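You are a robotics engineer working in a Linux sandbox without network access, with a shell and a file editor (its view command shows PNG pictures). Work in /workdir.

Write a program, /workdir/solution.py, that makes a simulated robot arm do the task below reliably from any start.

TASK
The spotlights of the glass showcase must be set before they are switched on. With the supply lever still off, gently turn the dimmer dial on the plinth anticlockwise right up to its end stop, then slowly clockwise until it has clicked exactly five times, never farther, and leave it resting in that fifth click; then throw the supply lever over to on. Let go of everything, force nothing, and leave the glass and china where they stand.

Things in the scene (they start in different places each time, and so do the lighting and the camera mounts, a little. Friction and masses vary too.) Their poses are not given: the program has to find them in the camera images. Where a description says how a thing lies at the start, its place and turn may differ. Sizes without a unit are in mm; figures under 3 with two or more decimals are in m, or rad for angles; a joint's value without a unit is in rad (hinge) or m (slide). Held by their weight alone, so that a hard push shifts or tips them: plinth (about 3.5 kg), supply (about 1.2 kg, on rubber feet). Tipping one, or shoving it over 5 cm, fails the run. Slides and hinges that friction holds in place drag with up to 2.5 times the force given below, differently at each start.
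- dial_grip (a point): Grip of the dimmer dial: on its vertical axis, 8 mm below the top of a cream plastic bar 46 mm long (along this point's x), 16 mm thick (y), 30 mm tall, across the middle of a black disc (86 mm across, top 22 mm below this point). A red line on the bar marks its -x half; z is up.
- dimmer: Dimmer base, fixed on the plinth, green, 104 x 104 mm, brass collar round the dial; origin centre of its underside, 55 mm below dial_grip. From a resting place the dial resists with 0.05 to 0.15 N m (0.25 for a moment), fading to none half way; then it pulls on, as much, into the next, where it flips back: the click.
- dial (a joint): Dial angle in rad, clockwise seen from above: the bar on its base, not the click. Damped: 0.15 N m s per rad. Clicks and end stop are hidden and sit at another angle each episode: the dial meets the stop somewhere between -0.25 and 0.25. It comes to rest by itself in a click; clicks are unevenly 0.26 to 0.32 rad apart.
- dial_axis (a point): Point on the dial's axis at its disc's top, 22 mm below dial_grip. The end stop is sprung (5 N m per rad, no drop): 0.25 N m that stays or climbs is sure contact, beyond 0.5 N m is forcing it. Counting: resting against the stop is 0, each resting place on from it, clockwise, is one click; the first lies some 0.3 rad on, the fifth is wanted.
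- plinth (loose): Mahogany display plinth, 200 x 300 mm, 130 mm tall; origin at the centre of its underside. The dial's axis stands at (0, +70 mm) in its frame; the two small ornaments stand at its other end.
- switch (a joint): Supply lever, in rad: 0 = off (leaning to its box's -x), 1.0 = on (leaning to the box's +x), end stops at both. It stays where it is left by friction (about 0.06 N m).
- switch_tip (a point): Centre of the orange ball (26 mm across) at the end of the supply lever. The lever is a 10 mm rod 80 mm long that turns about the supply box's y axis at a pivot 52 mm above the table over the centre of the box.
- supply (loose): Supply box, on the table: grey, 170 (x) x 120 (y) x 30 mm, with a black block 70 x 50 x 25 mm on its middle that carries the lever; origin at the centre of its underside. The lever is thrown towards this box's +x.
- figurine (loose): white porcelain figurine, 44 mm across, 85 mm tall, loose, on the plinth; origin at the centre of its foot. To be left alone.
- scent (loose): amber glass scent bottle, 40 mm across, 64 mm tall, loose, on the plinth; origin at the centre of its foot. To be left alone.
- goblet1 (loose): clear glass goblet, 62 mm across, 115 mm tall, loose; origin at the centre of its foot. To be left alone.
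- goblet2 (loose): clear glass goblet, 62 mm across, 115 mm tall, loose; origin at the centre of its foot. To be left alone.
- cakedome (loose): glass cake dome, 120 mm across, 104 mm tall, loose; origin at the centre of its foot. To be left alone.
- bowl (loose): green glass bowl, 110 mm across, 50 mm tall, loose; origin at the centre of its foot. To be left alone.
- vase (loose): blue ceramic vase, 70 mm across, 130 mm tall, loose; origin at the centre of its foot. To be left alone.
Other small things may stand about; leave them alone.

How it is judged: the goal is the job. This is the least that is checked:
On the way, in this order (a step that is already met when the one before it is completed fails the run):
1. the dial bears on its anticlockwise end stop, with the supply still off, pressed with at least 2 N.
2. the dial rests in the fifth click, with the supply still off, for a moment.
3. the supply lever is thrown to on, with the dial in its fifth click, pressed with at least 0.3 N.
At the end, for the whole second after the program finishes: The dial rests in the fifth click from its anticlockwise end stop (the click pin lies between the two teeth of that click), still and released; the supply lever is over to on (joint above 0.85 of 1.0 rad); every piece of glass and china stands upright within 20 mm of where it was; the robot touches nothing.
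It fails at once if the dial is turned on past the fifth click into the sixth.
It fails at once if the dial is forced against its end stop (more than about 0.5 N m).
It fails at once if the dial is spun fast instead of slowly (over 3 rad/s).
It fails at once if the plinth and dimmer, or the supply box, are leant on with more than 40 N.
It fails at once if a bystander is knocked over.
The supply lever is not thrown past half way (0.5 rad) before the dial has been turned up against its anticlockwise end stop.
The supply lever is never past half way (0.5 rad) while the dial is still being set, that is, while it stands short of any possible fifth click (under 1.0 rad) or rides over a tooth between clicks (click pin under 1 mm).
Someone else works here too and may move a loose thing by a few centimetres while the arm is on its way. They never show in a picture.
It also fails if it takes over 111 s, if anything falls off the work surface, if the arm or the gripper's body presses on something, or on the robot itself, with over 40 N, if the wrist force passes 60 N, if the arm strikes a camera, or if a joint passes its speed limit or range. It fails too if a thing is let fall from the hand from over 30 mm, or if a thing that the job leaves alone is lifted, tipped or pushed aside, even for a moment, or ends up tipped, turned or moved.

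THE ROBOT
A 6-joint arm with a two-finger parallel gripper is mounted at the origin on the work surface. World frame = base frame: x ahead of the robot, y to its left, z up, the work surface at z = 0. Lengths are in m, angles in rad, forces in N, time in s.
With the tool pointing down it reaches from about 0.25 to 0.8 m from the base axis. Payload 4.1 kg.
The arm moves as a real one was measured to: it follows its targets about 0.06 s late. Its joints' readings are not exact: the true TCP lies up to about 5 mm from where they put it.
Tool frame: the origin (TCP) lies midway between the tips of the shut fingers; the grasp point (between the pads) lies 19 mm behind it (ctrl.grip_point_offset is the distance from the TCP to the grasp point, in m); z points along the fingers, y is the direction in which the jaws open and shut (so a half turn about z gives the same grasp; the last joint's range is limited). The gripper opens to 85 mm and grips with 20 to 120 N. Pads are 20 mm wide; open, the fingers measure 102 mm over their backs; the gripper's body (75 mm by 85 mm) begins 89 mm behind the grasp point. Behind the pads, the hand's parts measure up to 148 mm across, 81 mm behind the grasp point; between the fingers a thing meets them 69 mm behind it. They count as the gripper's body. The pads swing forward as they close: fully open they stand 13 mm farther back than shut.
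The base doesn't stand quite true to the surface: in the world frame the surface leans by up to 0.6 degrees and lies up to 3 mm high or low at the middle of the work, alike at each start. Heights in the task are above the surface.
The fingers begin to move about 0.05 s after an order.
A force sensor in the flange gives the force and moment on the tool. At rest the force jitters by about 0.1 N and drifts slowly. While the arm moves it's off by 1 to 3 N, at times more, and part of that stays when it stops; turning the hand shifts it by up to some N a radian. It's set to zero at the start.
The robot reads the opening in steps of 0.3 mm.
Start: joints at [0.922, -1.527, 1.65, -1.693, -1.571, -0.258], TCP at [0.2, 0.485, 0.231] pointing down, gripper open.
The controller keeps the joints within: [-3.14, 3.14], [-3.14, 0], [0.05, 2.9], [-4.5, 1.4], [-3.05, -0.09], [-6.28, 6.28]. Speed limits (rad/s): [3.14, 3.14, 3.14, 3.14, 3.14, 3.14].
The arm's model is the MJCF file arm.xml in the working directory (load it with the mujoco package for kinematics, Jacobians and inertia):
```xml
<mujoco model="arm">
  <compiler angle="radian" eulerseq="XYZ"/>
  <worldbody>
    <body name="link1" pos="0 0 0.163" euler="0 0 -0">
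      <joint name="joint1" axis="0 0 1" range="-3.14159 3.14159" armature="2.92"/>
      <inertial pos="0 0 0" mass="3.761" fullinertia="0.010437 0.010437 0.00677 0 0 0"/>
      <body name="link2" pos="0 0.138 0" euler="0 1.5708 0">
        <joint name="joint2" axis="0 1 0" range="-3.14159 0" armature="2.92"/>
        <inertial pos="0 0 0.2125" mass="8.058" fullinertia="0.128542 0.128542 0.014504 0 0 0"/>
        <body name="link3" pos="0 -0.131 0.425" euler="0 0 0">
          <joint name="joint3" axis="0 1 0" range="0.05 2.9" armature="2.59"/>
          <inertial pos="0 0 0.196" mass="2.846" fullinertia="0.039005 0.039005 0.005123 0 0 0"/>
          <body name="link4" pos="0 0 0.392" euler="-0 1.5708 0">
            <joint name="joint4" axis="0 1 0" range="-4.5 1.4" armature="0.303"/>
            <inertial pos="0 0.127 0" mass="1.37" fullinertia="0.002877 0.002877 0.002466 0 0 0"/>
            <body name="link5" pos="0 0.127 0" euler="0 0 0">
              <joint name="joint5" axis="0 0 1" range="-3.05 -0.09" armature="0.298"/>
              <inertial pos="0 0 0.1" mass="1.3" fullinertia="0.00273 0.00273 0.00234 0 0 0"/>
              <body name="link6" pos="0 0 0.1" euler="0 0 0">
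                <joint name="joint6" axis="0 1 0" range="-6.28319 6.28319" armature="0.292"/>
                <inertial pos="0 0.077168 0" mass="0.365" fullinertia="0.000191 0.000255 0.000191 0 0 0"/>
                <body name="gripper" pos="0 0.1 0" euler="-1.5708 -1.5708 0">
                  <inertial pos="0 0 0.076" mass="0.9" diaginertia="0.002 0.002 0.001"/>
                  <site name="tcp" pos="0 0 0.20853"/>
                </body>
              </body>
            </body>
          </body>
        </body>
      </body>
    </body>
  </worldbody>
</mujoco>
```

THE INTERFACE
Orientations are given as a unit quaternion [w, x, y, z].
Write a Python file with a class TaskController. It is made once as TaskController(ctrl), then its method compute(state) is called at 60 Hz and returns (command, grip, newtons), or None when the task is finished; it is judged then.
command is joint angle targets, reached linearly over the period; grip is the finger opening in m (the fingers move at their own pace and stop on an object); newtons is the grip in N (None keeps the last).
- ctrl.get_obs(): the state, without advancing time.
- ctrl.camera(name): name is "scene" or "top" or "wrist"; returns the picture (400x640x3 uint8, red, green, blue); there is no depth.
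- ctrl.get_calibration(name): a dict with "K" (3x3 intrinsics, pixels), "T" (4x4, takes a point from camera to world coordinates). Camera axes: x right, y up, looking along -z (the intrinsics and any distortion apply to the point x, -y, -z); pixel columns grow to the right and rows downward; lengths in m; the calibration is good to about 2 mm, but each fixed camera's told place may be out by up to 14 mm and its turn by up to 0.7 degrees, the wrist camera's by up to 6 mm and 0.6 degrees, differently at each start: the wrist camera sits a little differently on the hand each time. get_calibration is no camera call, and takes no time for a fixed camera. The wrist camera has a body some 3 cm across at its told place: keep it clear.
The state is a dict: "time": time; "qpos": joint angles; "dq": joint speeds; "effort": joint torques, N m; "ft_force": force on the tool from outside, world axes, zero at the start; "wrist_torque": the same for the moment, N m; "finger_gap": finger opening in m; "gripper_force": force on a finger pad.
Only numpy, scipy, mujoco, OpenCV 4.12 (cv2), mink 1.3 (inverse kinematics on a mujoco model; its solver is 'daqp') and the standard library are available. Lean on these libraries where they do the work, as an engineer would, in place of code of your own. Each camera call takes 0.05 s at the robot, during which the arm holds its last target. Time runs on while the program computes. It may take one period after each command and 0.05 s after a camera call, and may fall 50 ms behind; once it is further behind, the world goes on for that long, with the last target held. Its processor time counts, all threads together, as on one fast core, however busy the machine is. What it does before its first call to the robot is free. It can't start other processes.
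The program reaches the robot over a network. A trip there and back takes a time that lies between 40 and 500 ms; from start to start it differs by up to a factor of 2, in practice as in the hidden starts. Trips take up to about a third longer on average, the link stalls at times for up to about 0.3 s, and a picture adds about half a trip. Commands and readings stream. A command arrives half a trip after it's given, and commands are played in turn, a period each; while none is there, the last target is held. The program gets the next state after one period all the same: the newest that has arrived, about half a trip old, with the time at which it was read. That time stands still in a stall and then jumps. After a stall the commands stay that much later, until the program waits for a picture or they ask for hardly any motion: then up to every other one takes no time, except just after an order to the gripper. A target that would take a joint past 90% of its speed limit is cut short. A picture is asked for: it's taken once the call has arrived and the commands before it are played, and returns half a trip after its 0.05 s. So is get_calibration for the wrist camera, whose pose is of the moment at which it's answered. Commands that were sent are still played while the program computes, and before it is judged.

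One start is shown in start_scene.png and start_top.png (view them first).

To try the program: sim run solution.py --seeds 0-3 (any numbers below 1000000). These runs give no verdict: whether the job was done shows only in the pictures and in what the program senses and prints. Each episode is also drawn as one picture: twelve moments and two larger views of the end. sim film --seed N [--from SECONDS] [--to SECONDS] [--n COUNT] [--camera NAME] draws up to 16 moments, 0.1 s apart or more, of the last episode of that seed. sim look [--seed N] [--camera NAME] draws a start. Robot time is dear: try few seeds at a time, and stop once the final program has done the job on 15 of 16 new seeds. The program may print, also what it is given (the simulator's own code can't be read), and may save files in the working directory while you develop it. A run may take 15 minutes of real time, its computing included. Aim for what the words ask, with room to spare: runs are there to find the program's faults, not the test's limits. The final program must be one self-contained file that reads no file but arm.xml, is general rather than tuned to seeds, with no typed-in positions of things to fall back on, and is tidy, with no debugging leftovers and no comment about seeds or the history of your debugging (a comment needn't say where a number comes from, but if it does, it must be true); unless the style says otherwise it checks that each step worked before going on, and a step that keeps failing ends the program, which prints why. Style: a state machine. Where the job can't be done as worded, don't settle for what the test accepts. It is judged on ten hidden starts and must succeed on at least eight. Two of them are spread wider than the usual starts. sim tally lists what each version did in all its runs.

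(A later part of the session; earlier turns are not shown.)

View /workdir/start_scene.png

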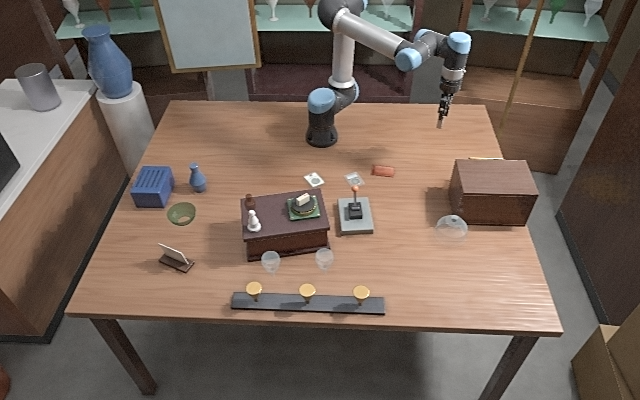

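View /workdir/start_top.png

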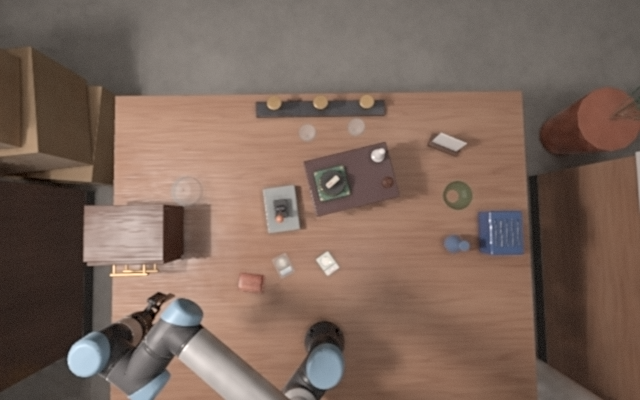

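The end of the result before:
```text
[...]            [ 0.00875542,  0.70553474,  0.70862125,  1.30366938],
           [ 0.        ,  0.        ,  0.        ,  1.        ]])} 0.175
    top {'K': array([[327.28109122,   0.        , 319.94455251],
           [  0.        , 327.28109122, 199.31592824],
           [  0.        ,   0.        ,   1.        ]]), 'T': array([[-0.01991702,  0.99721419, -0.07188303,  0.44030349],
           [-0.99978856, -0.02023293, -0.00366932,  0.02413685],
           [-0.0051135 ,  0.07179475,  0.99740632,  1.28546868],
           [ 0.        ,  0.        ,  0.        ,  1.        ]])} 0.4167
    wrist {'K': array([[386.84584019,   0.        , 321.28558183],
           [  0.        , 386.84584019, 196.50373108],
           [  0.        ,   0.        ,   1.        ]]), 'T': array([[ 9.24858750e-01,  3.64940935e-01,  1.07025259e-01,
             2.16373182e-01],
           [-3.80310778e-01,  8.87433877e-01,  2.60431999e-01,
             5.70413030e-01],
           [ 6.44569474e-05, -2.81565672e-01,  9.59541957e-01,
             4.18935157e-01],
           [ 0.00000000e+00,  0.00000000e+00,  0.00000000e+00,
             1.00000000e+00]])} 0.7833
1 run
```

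```bash
cd /workdir; for s in 7 8 9 10 11 12 13 14 15 16 17 18 19 20 21 22 23 24; do sim look --seed $s --camera top >/dev/null; done; ls pics; python -c "
import cv2,numpy as np
ids=list(range(1,7))+list(range(8,26))
I=[cv2.resize(cv2.imread(f'pics/look_{i}.png')[100:290,190:470],None,fx=1.7,fy=1.7,interpolation=cv2.INTER_CUBIC) for i in ids]
cv2.imwrite('m.png',np.vstack([np.hstack(I[k:k+4]) for k in range(0,24,4)]))"
```

View /workdir/m.png

```text
look_1.png
look_10.png
look_11.png
look_12.png
look_13.png
look_14.png
look_15.png
look_16.png
look_17.png
look_18.png
look_19.png
look_2.png
look_20.png
look_21.png
look_22.png
look_23.png
look_24.png
look_25.png
look_3.png
look_4.png
look_5.png
look_6.png
look_7.png
look_8.png
look_9.png
```

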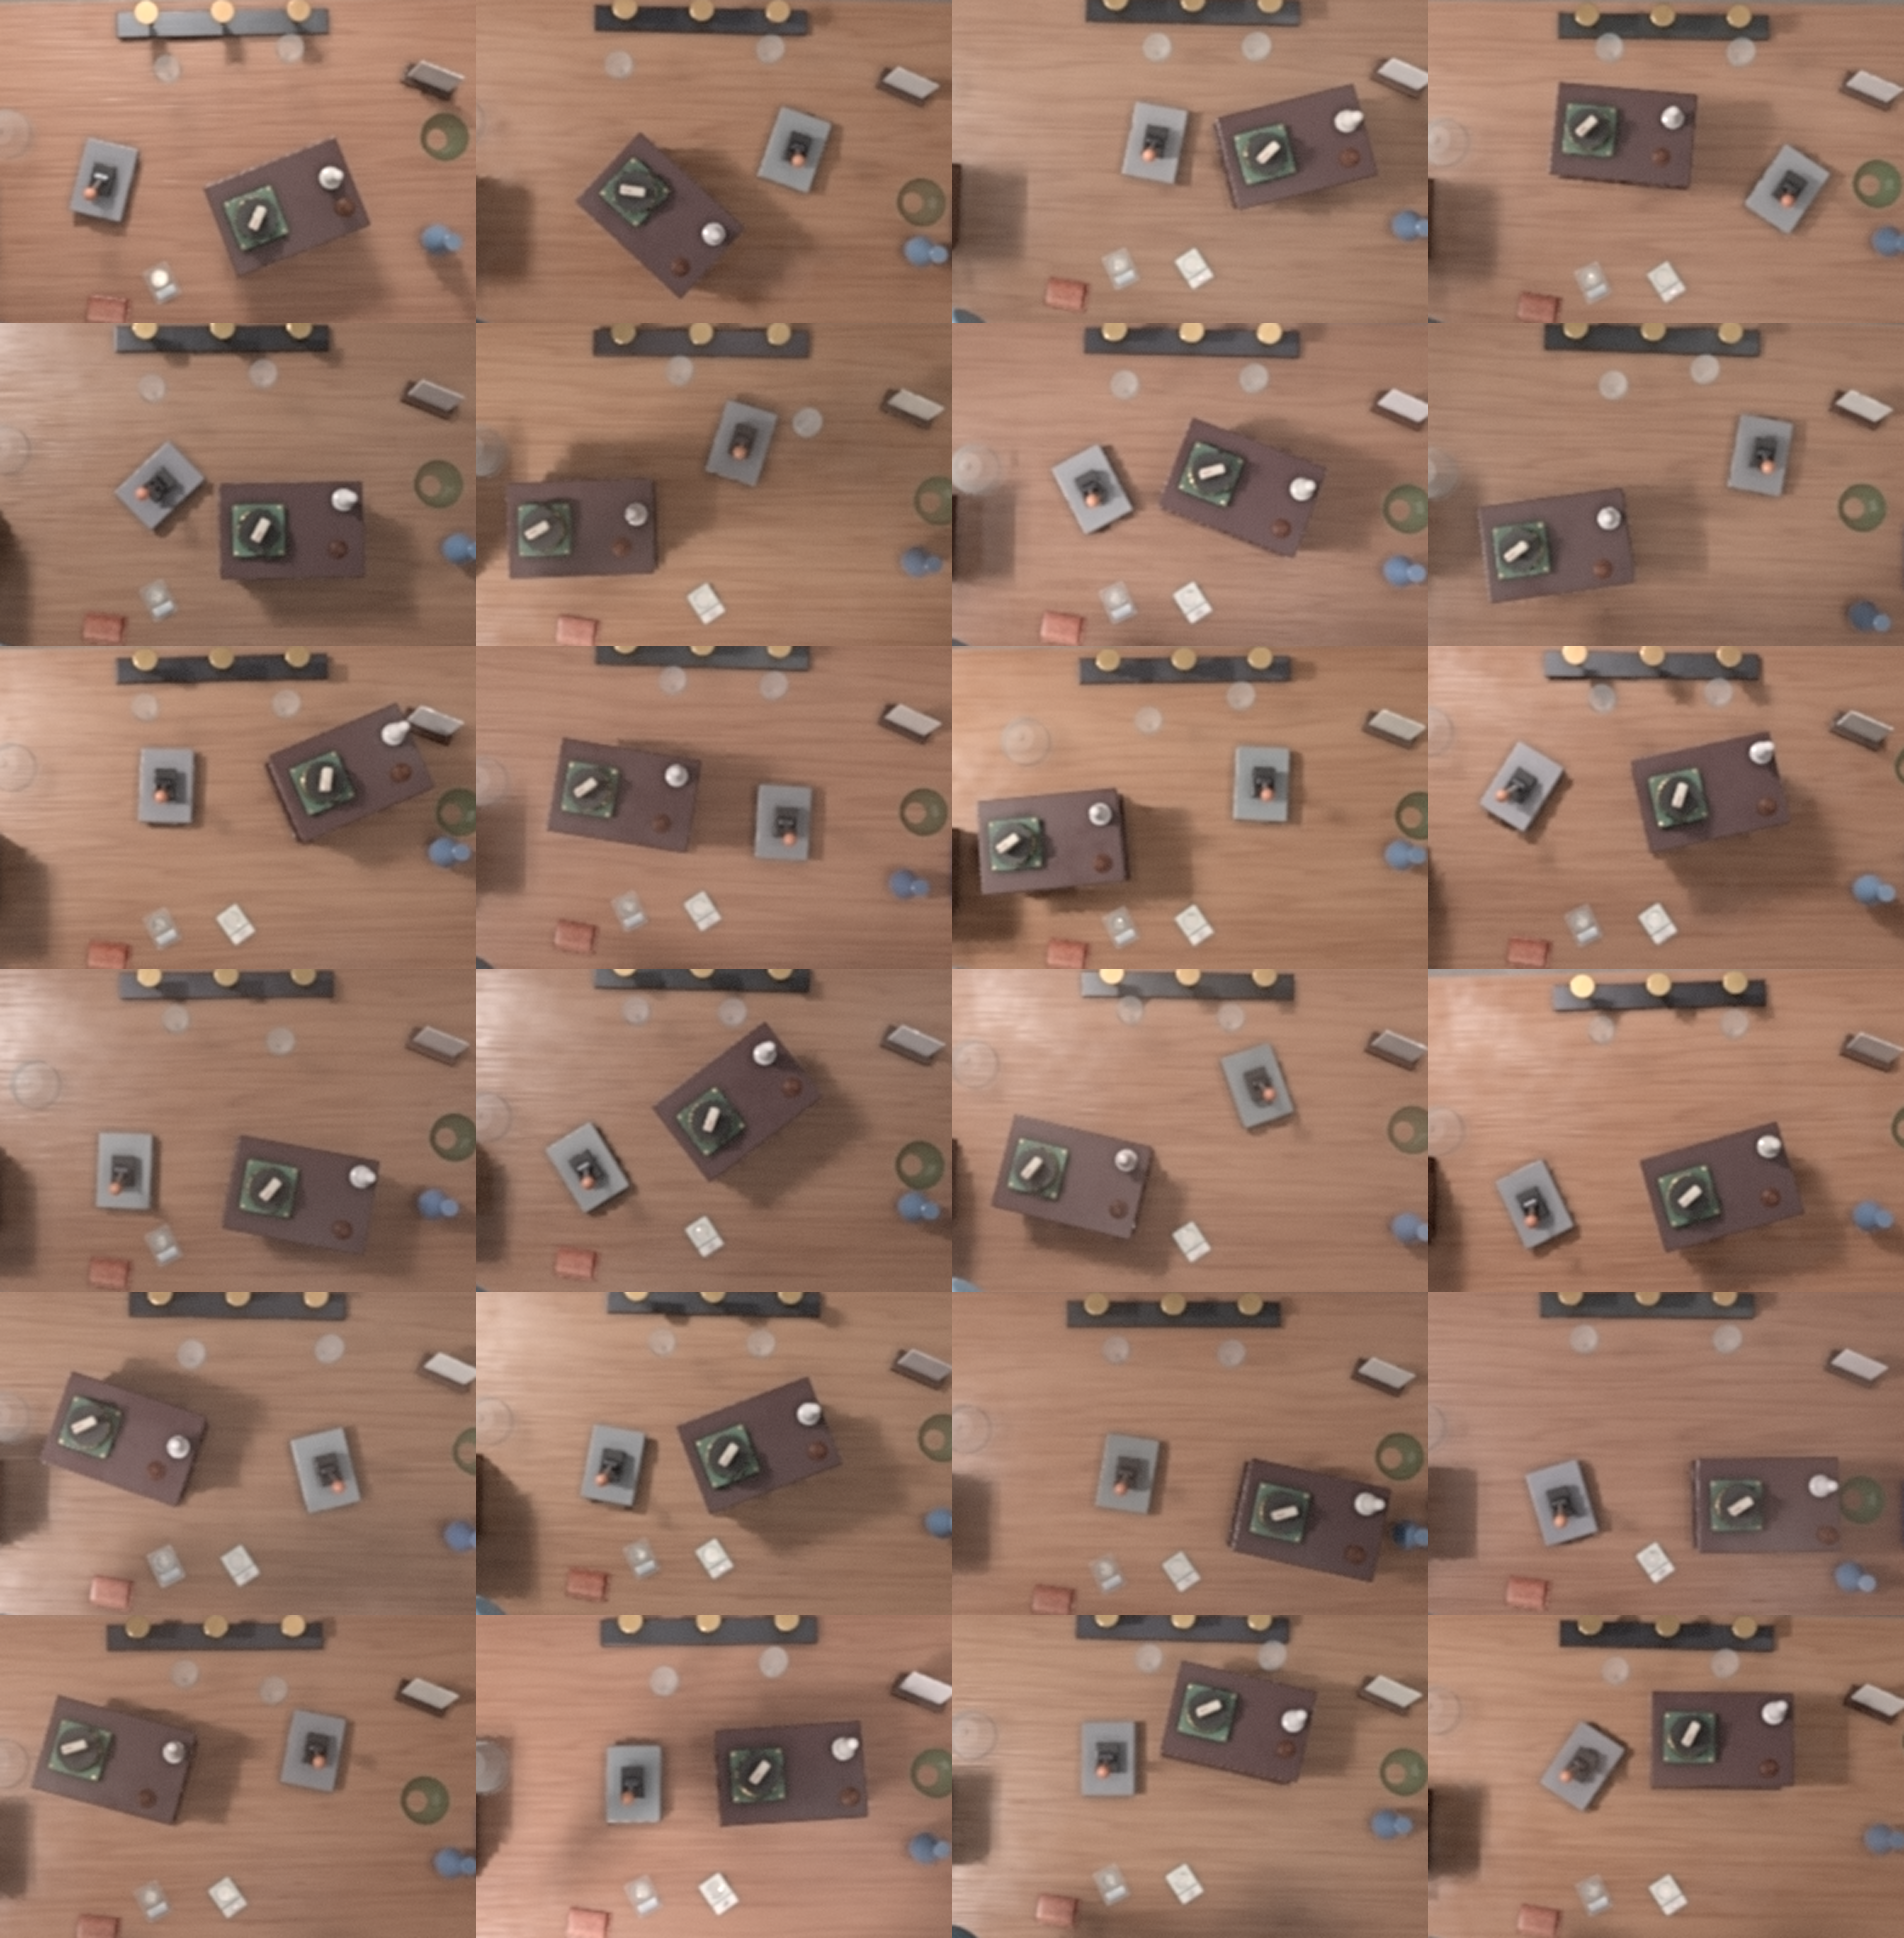

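```bash
cd /workdir; cat > coarse.py <<'E'
import numpy as np, cv2
def project(P,K,T):
    c=(np.asarray(P)-T[:3,3])@T[:3,:3]*[1,-1,-1]
    return c[...,:2]/c[...,2:]*[K[0,0],K[1,1]]+K[:2,2]
def rectify(img,K,T,lo,size,res,z):
    n=np.round(np.array(size)/res).astype(int)
    g=np.float32([[0,0],[n[0],0],n,[0,n[1]]])
    uv=project(np.c_[lo+g*res,np.full(4,z)],K,T)
    H=cv2.getPerspectiveTransform(g,np.float32(uv))
    return cv2.warpPerspective(img,H,tuple(map(int,n)),flags=cv2.INTER_LINEAR|cv2.WARP_INVERSE_MAP,borderMode=cv2.BORDER_REPLICATE)
def feat(img):
    l=np.log(img.astype(np.float32)+15)
    return np.dstack([l[...,1]-l[...,0],0.25*l.mean(2)])
def sketch(parts,half,res,yaw):
    k=np.arange(-round(half/res),round(half/res)+1)*res
    X,Y=np.meshgrid(k,k); c,s=np.cos(yaw),np.sin(yaw); x,y=c*X+s*Y,-s*X+c*Y
    im=np.zeros(X.shape+(3,),np.float32)
    for size,col in parts:
        m=np.hypot(x,y)<size[0]/2 if len(size)==1 else (abs(x)<size[0]/2)&(abs(y)<size[1]/2)
        im[m]=col
    return feat(cv2.GaussianBlur(im,(0,0),1))
DIM=[((1,1),(100,75,78)),((.104,.104),(70,100,72)),((.088,),(60,57,55)),((.03,),(190,170,155))]
SUP=[((1,1),(170,125,100)),((.17,.12),(130,130,130)),((.07,.05),(55,52,52))]
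def find(img,K,T,parts,half,z,yaws,lo=np.array([.1,-.65]),size=(.9,1.3),res=.004):
    f=feat(rectify(img,K,T,lo,size,res,z)); best=(-1,)
    for a in yaws:
        t=sketch(parts,half,res,a)
        r=cv2.matchTemplate(f,t,cv2.TM_CCOEFF_NORMED); _,v,_,p=cv2.minMaxLoc(r)
        if v>best[0]:
            cv2.circle(r,p,25,0,-1)
            best=(v,lo+(np.array(p)+len(t)//2)*res,a,r.max())
    return best
if __name__=='__main__':
    import pickle,time
    c=pickle.load(open('d/start0.pk','rb'))['top'][1]
    for i in list(range(1,7))+list(range(8,26)):
        im=cv2.imread(f'pics/look_{i}.png')[...,::-1].copy(); t=time.time()
        print(i,*[np.round(x,2) for x in find(im,c['K'],c['T'],DIM,.066,.15,np.arange(0,1.57,.13))+find(im,c['K'],c['T'],SUP,.11,.03,np.arange(-1.57,1.57,.13))],round(time.time()-t,2))
E
python coarse.py
```

```text
1 0.76 [ 0.42 -0.04] 0.39 0.38 0.87 [0.51 0.29] -0.27 0.6 0.21
2 0.78 [0.48 0.16] 0.78 0.39 0.89 [ 0.57 -0.19] -0.4 0.62 0.24
3 0.77 [ 0.55 -0.16] 0.26 0.35 0.85 [0.6  0.07] -0.27 0.61 0.21
4 0.73 [0.61 0.15] 1.56 0.38 0.87 [ 0.48 -0.28] -0.66 0.6 0.24
5 0.75 [ 0.44 -0.05] 1.56 0.46 0.82 [0.55 0.17] -0.79 0.56 0.21
6 0.68 [0.45 0.34] 1.56 0.49 0.88 [ 0.64 -0.07] -0.27 0.59 0.23
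8 0.76 [ 0.56 -0.05] 1.17 0.39 0.85 [0.54 0.21] 0.51 0.59 0.21
9 0.72 [0.41 0.29] 0.13 0.42 0.88 [ 0.61 -0.23] -0.27 0.61 0.24
10 0.76 [ 0.58 -0.18] 0.39 0.36 0.84 [0.6  0.15] -0.01 0.59 0.21
11 0.7 [0.58 0.25] 1.43 0.49 0.87 [ 0.51 -0.17] -0.14 0.63 0.24
12 0.58 [0.47 0.35] 0.13 0.43 0.87 [ 0.6  -0.17] -0.01 0.58 0.21
13 0.73 [ 0.56 -0.03] 0.13 0.43 0.81 [0.6  0.32] -0.53 0.58 0.24
14 0.78 [ 0.42 -0.07] 1.43 0.45 0.86 [0.46 0.25] -0.01 0.62 0.21
15 0.75 [0.56 0.  ] 0.65 0.44 0.83 [0.47 0.28] 0.51 0.64 0.24
16 0.69 [0.47 0.31] 1.3 0.35 0.89 [ 0.65 -0.17] 0.25 0.58 0.21
17 0.75 [ 0.4  -0.05] 0.26 0.42 0.86 [0.39 0.29] 0.38 0.66 0.24
18 0.68 [0.6 0.3] 1.3 0.37 0.85 [ 0.51 -0.21] 0.25 0.56 0.21
19 0.75 [ 0.53 -0.03] 0.39 0.37 0.84 [0.53 0.22] -0.14 0.6 0.23
20 0.75 [ 0.41 -0.19] 1.3 0.47 0.88 [0.51 0.13] -0.14 0.64 0.2
21 0.74 [ 0.43 -0.15] 0.0 0.5 0.87 [0.44 0.23] 0.25 0.63 0.23
22 0.69 [0.6  0.32] 1.3 0.48 0.88 [ 0.6  -0.18] -0.27 0.63 0.21
23 0.72 [ 0.54 -0.09] 0.13 0.46 0.91 [0.54 0.17] -0.01 0.64 0.24
24 0.77 [ 0.67 -0.04] 1.3 0.38 0.85 [0.6  0.17] -0.01 0.65 0.21
25 0.76 [ 0.62 -0.05] 1.56 0.42 0.84 [0.58 0.18] -0.66 0.6 0.24
```

```bash
cd /workdir; cat > arm_part.py <<'E'
import mujoco, mink
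DT=1/60
def down(yaw):
    c,s=np.cos(yaw),np.sin(yaw)
    return np.array([[c,s,0],[s,-c,0],[0,0,-1.]])
class Arm:
    def __init__(s):
        s.m=mujoco.MjModel.from_xml_path('arm.xml'); s.c=mink.Configuration(s.m); s.t=mink.FrameTask('tcp','site',1,1)
    def fk(s,q):
        s.c.update(np.array(q)); return s.c.get_transform_frame_to_world('tcp','site').as_matrix()
    def ik(s,pose,q):
        s.c.update(np.array(q)); s.t.set_target(mink.SE3.from_rotation_and_translation(mink.SO3.from_matrix(down(pose[3])),pose[:3]))
        for _ in range(2): s.c.integrate_inplace(mink.solve_ik(s.c,[s.t],1.,'daqp',damping=1e-8,limits=[]),1.)
        return s.c.q.copy()
E
(sed '/^if __name__/,$d' coarse.py; cat arm_part.py; cat <<'E'
import pickle,glob
class TaskController:
    def __init__(s,c):
        s.c=c; s.a=Arm(); s.g=s.run(); s.grip=.085; s.D=[]
    def compute(s,st):
        s.st=st
        try: next(s.g)
        except StopIteration:
            pickle.dump(s.D,open(f'd/ex{len(glob.glob("d/ex*"))}.pk','wb')); return None
        return s.q,s.grip,40
    def move(s,p):
        p=np.array(p,float);a=s.p.copy(); T=max(np.linalg.norm(p[:3]-a[:3])/.25,abs(p[3]-a[3])/1.1,.6); n=int(T*60)
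        for i in range(1,n+1):
            u=i/n; s.p=a+(p-a)*(u*u*(3-2*u)); s.q=s.a.ik(s.p,s.q); yield
    def snap(s,tag):
        for i in range(40): yield
        im=s.c.camera('wrist'); cal=s.c.get_calibration('wrist'); yield
        H=s.a.fk(s.st['qpos']); s.D.append((tag,im,cal,H,dict(s.st)))
        print(tag,round(s.st['time'],2),np.round(s.st['qpos']-s.q,5),np.round((np.linalg.inv(H)@cal['T'])[:3].T.ravel(),4),s.st['ft_force'].round(2),s.st['wrist_torque'].round(3))
    def run(s):
        s.q=s.st['qpos'].copy(); H=s.a.fk(s.q); s.p=np.r_[H[:3,3],np.arctan2(H[1,0],H[0,0])]; print(s.p)
        im=s.c.camera('top'); c=s.c.get_calibration('top')
        d=find(im,c['K'],c['T'],DIM,.066,.15,np.arange(0,1.57,.13)); b=find(im,c['K'],c['T'],SUP,.11,.03,np.arange(-1.57,1.57,.13)); print(d,b)
        y0=s.p[3]
        yield from s.move([*s.p[:2],.38,y0])
        yield from s.move([*d[1],.38,y0-.5]); yield from s.snap('d')
        for z,dy in [(.28,-.5),(.28,-2),(.28,-3.5),(.22,-3.5)]:
            yield from s.move([*d[1],z,y0+dy]); yield from s.snap('d')
        yield from s.move([*d[1],.3,y0-3.5]); s.grip=0
        for z,dy in [(.3,-2),(.2,-2),(.2,-.5)]:
            yield from s.move([*b[1],z,y0+dy]); yield from s.snap('s')
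E
) > p1.py; sim run p1.py --seeds 1; sim run p1.py --seeds 11 | head -8; python -c "
import pickle,cv2,numpy as np
for k in (0,1):
  I=[d[1][...,::-1] for d in pickle.load(open(f'd/ex{k}.pk','rb'))]; I.append(I[0]*0)
  cv2.imwrite(f'm{k}.png',np.vstack([np.hstack(I[k:k+3]) for k in range(0,9,3)]))"
```

View /workdir/m0.png

View /workdir/m1.png

```text
seed 1: ran (20.95 s, 0.23 s of it while the program computed)
  peaks (forces smoothed over 0.04 s; joint_speed as a share of its limit): {'wrist_N': 2.48, 'joint_speed': 0.53}
  printed:
    [0.19998305 0.48540669 0.23114968 1.17999967]
    (0.7535707354545593, array([ 0.424, -0.038]), np.float64(0.39), np.float32(0.38228527)) (0.866618275642395, array([0.512, 0.294]), np.float64(-0.2699999999999989), np.float32(0.5977449))
    d 4.31 [-0.e+00  3.e-05  0.e+00  2.e-05  2.e-05  1.e-05] [ 7.000e-04  1.000e+00 -2.000e-04  9.596e-01 -6.000e-04  2.815e-01
      2.815e-01 -3.000e-04 -9.596e-01  8.480e-02 -1.720e-02 -1.878e-01] [-1.12  0.22 -0.21] [-0.017  0.017  0.016]
    d 5.96 [-2.e-05 -0.e+00  2.e-05  2.e-05 -3.e-05  0.e+00] [ 7.000e-04  1.000e+00 -1.000e-04  9.596e-01 -6.000e-04  2.814e-01
      2.814e-01 -3.000e-04 -9.596e-01  8.480e-02 -1.720e-02 -1.878e-01] [-1.02  0.27  0.93] [-0.009 -0.012  0.018]
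    d 8.37 [-0.e+00  1.e-05  0.e+00 -1.e-05 -1.e-05  0.e+00] [ 7.000e-04  1.000e+00 -1.000e-04  9.596e-01 -6.000e-04  2.815e-01
      2.815e-01 -3.000e-04 -9.596e-01  8.480e-02 -1.720e-02 -1.878e-01] [-5.5   2.27  0.62] [-0.017  0.015 -0.063]
    d 10.76 [-3.e-05 -0.e+00  0.e+00 -1.e-05 -0.e+00  0.e+00] [ 7.000e-04  1.000e+00 -1.000e-04  9.596e-01 -6.000e-04  2.815e-01
      2.815e-01 -3.000e-04 -9.596e-01  8.480e-02 -1.720e-02 -1.878e-01] [-3.39  5.69 -0.11] [ 0.011  0.019 -0.111]
    d 12.42 [-2.e-05  2.e-05 -1.e-05 -0.e+00 -0.e+00  0.e+00] [ 7.000e-04  1.000e+00 -1.000e-04  9.596e-01 -6.000e-04  2.815e-01
      2.815e-01 -3.000e-04 -9.596e-01  8.480e-02 -1.720e-02 -1.878e-01] [-2.38  5.47  0.2 ] [ 0.008  0.004 -0.107]
    s 15.46 [-1.e-05  1.e-05 -0.e+00  0.e+00 -1.e-05 -1.e-05] [ 7.000e-04  1.000e+00 -1.000e-04  9.596e-01 -6.000e-04  2.815e-01
      2.815e-01 -2.000e-04 -9.596e-01  8.480e-02 -1.720e-02 -1.878e-01] [-4.53  2.05  0.1 ] [ 0.008  0.013 -0.053]
    s 17.11 [ 1.e-05 -1.e-05 -2.e-05  1.e-05  1.e-05 -0.e+00] [ 7.000e-04  1.000e+00 -1.000e-04  9.596e-01 -6.000e-04  2.815e-01
      2.815e-01 -3.000e-04 -9.596e-01  8.480e-02 -1.720e-02 -1.878e-01] [-5.04  2.07  0.49] [-0.005  0.017 -0.051]
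    s 19.52 [-0.e+00 -2.e-05  2.e-05  0.e+00 -1.e-05 -1.e-05] [ 7.000e-04  1.000e+00 -1.000e-04  9.596e-01 -6.000e-04  2.815e-01
      2.815e-01 -3.000e-04 -9.596e-01  8.480e-02 -1.720e-02 -1.878e-01] [-0.92 -0.74  0.21] [-0.011  0.     0.004]
seed 1 drawn, picture: /workdir/pics/film_2_1.png
1 run
seed 11: ran (22.92 s, 0.23 s of it while the program computed)
  peaks (forces smoothed over 0.04 s; joint_speed as a share of its limit): {'wrist_N': 2.72, 'joint_speed': 0.55}
  printed:
    [0.19997809 0.48542644 0.23116382 1.18001167]
    (0.5771723389625549, array([0.464, 0.354]), np.float64(0.13), np.float32(0.43652385)) (0.8651747703552246, array([ 0.6  , -0.174]), np.float64(-0.009999999999998677), np.float32(0.5823799))
    d 3.55 [ 2.e-05  0.e+00 -1.e-05  1.e-05  0.e+00 -3.e-05] [ 6.000e-04  1.000e+00 -1.000e-04  9.596e-01 -6.000e-04  2.815e-01
      2.815e-01 -3.000e-04 -9.596e-01  8.480e-02 -1.720e-02 -1.878e-01] [-1.17 -0.09  0.56] [ 0.002 -0.005  0.004]
    d 5.45 [-1.e-05  2.e-05 -1.e-05 -1.e-05  0.e+00 -0.e+00] [ 7.000e-04  1.000e+00 -1.000e-04  9.596e-01 -6.000e-04  2.815e-01
```

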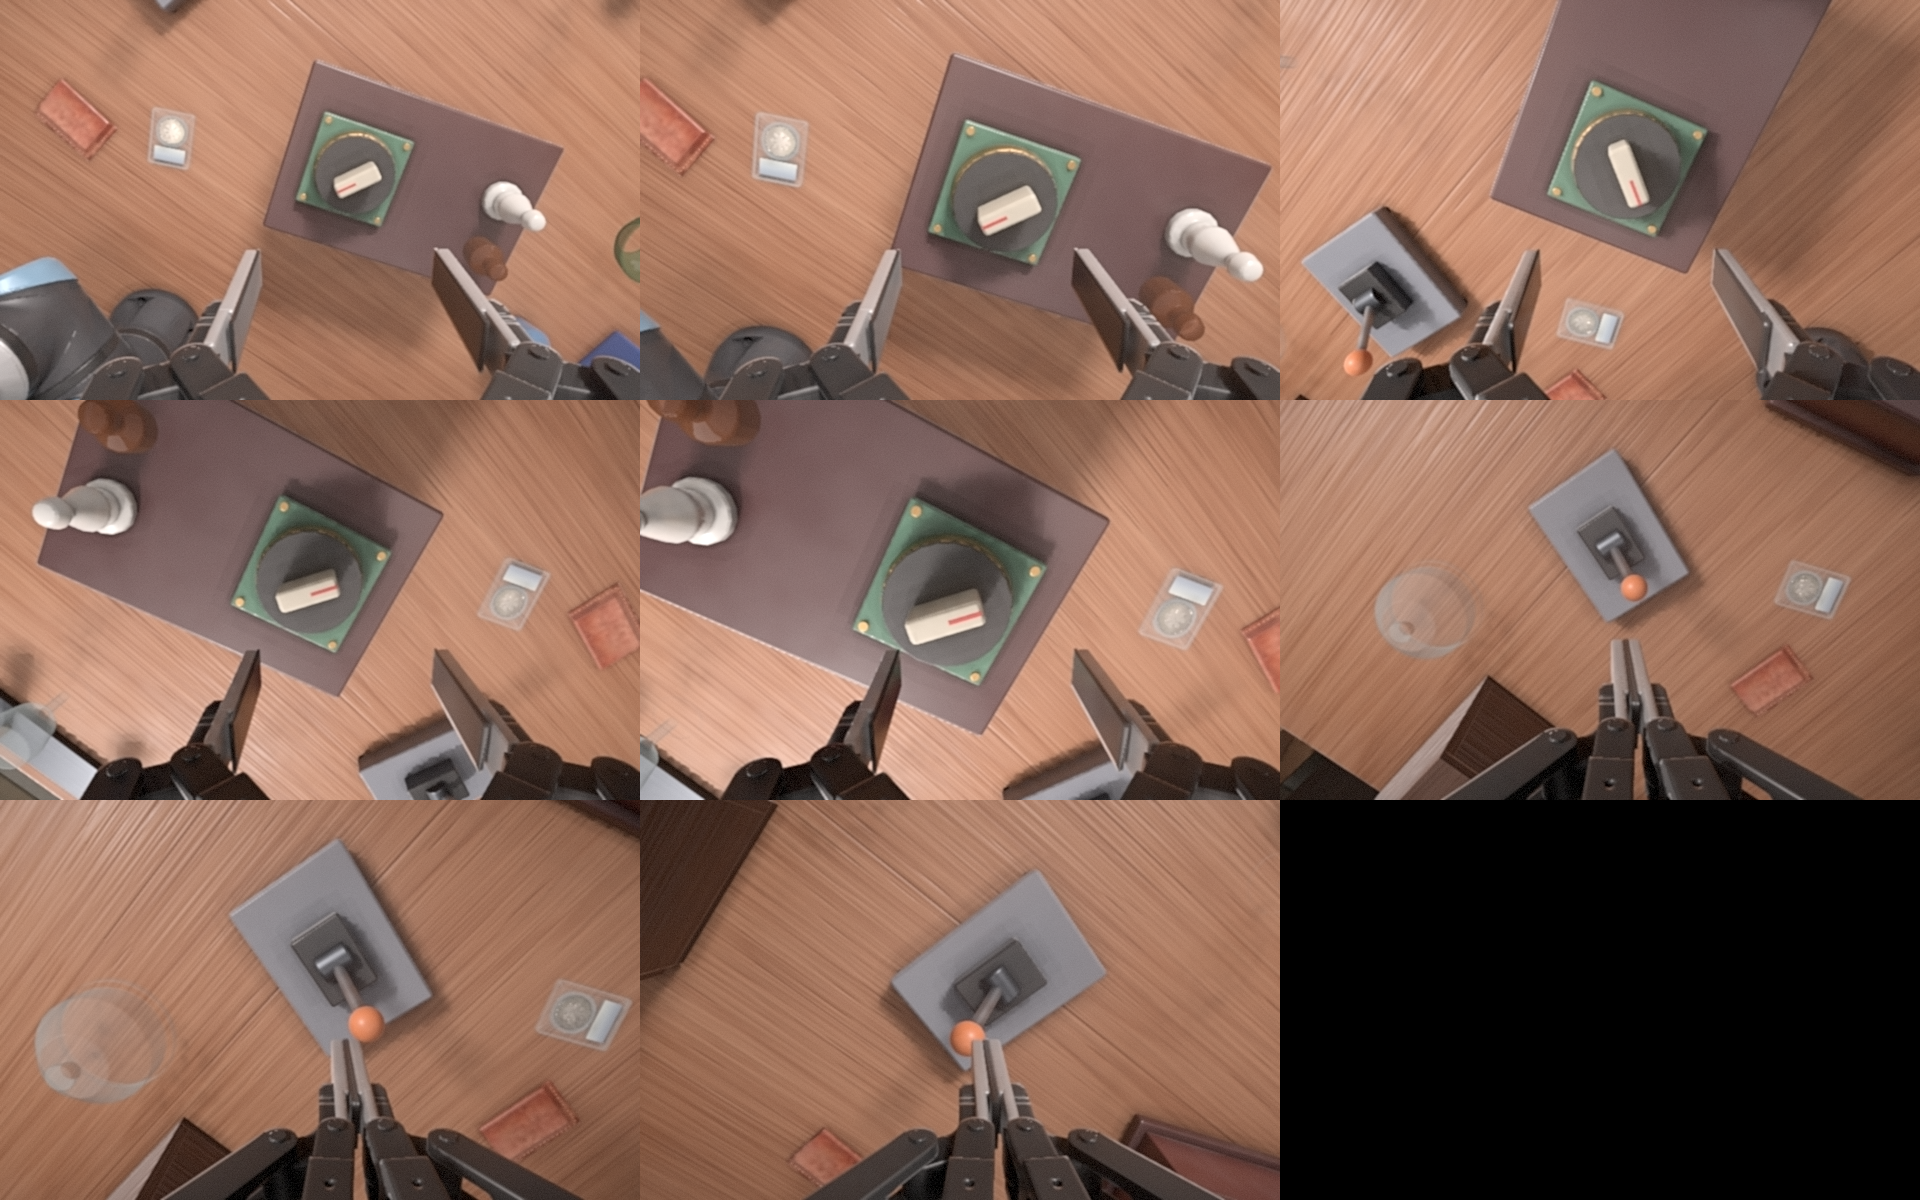

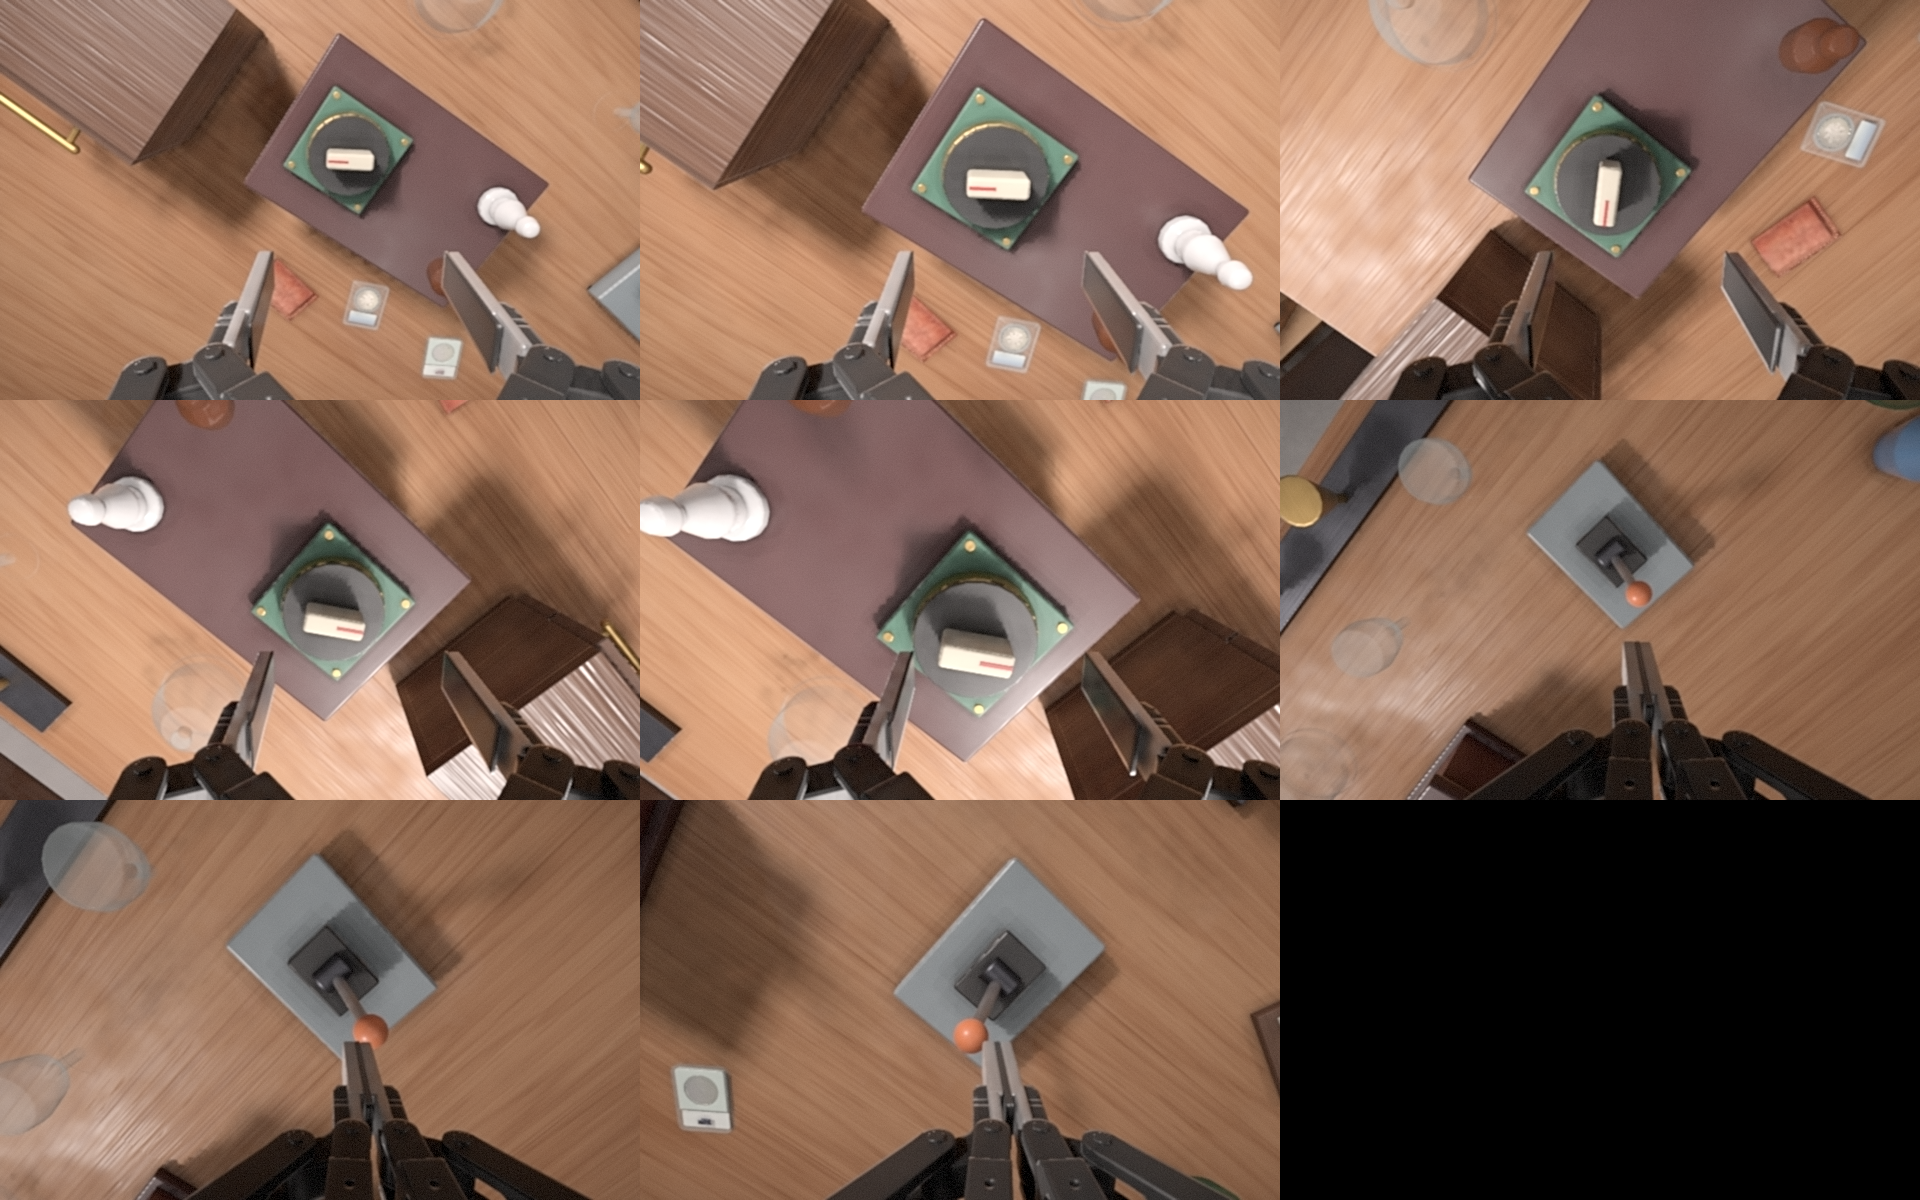

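```bash
cd /workdir; python -c "
import pickle,cv2,numpy as np
from coarse import *
R=[]
for k,xy,b in ((0,[.424,-.038],[.512,.294]),(1,[.464,.354],[.6,-.174])):
  D=pickle.load(open(f'd/ex{k}.pk','rb'))
  R.append(np.hstack([rectify(d[1],d[2]['K'],d[2]['T'],np.array(xy)-.09,(.18,.18),.0004,.15)[...,::-1] for d in D[1:5]]))
  R.append(np.hstack([rectify(d[1],d[2]['K'],d[2]['T'],np.array(b)-.135,(.27,.27),.0006,.03)[...,::-1] for d in D[5:8]+D[7:8]]))
cv2.imwrite('m.png',np.vstack(R))"
```

View /workdir/m.png

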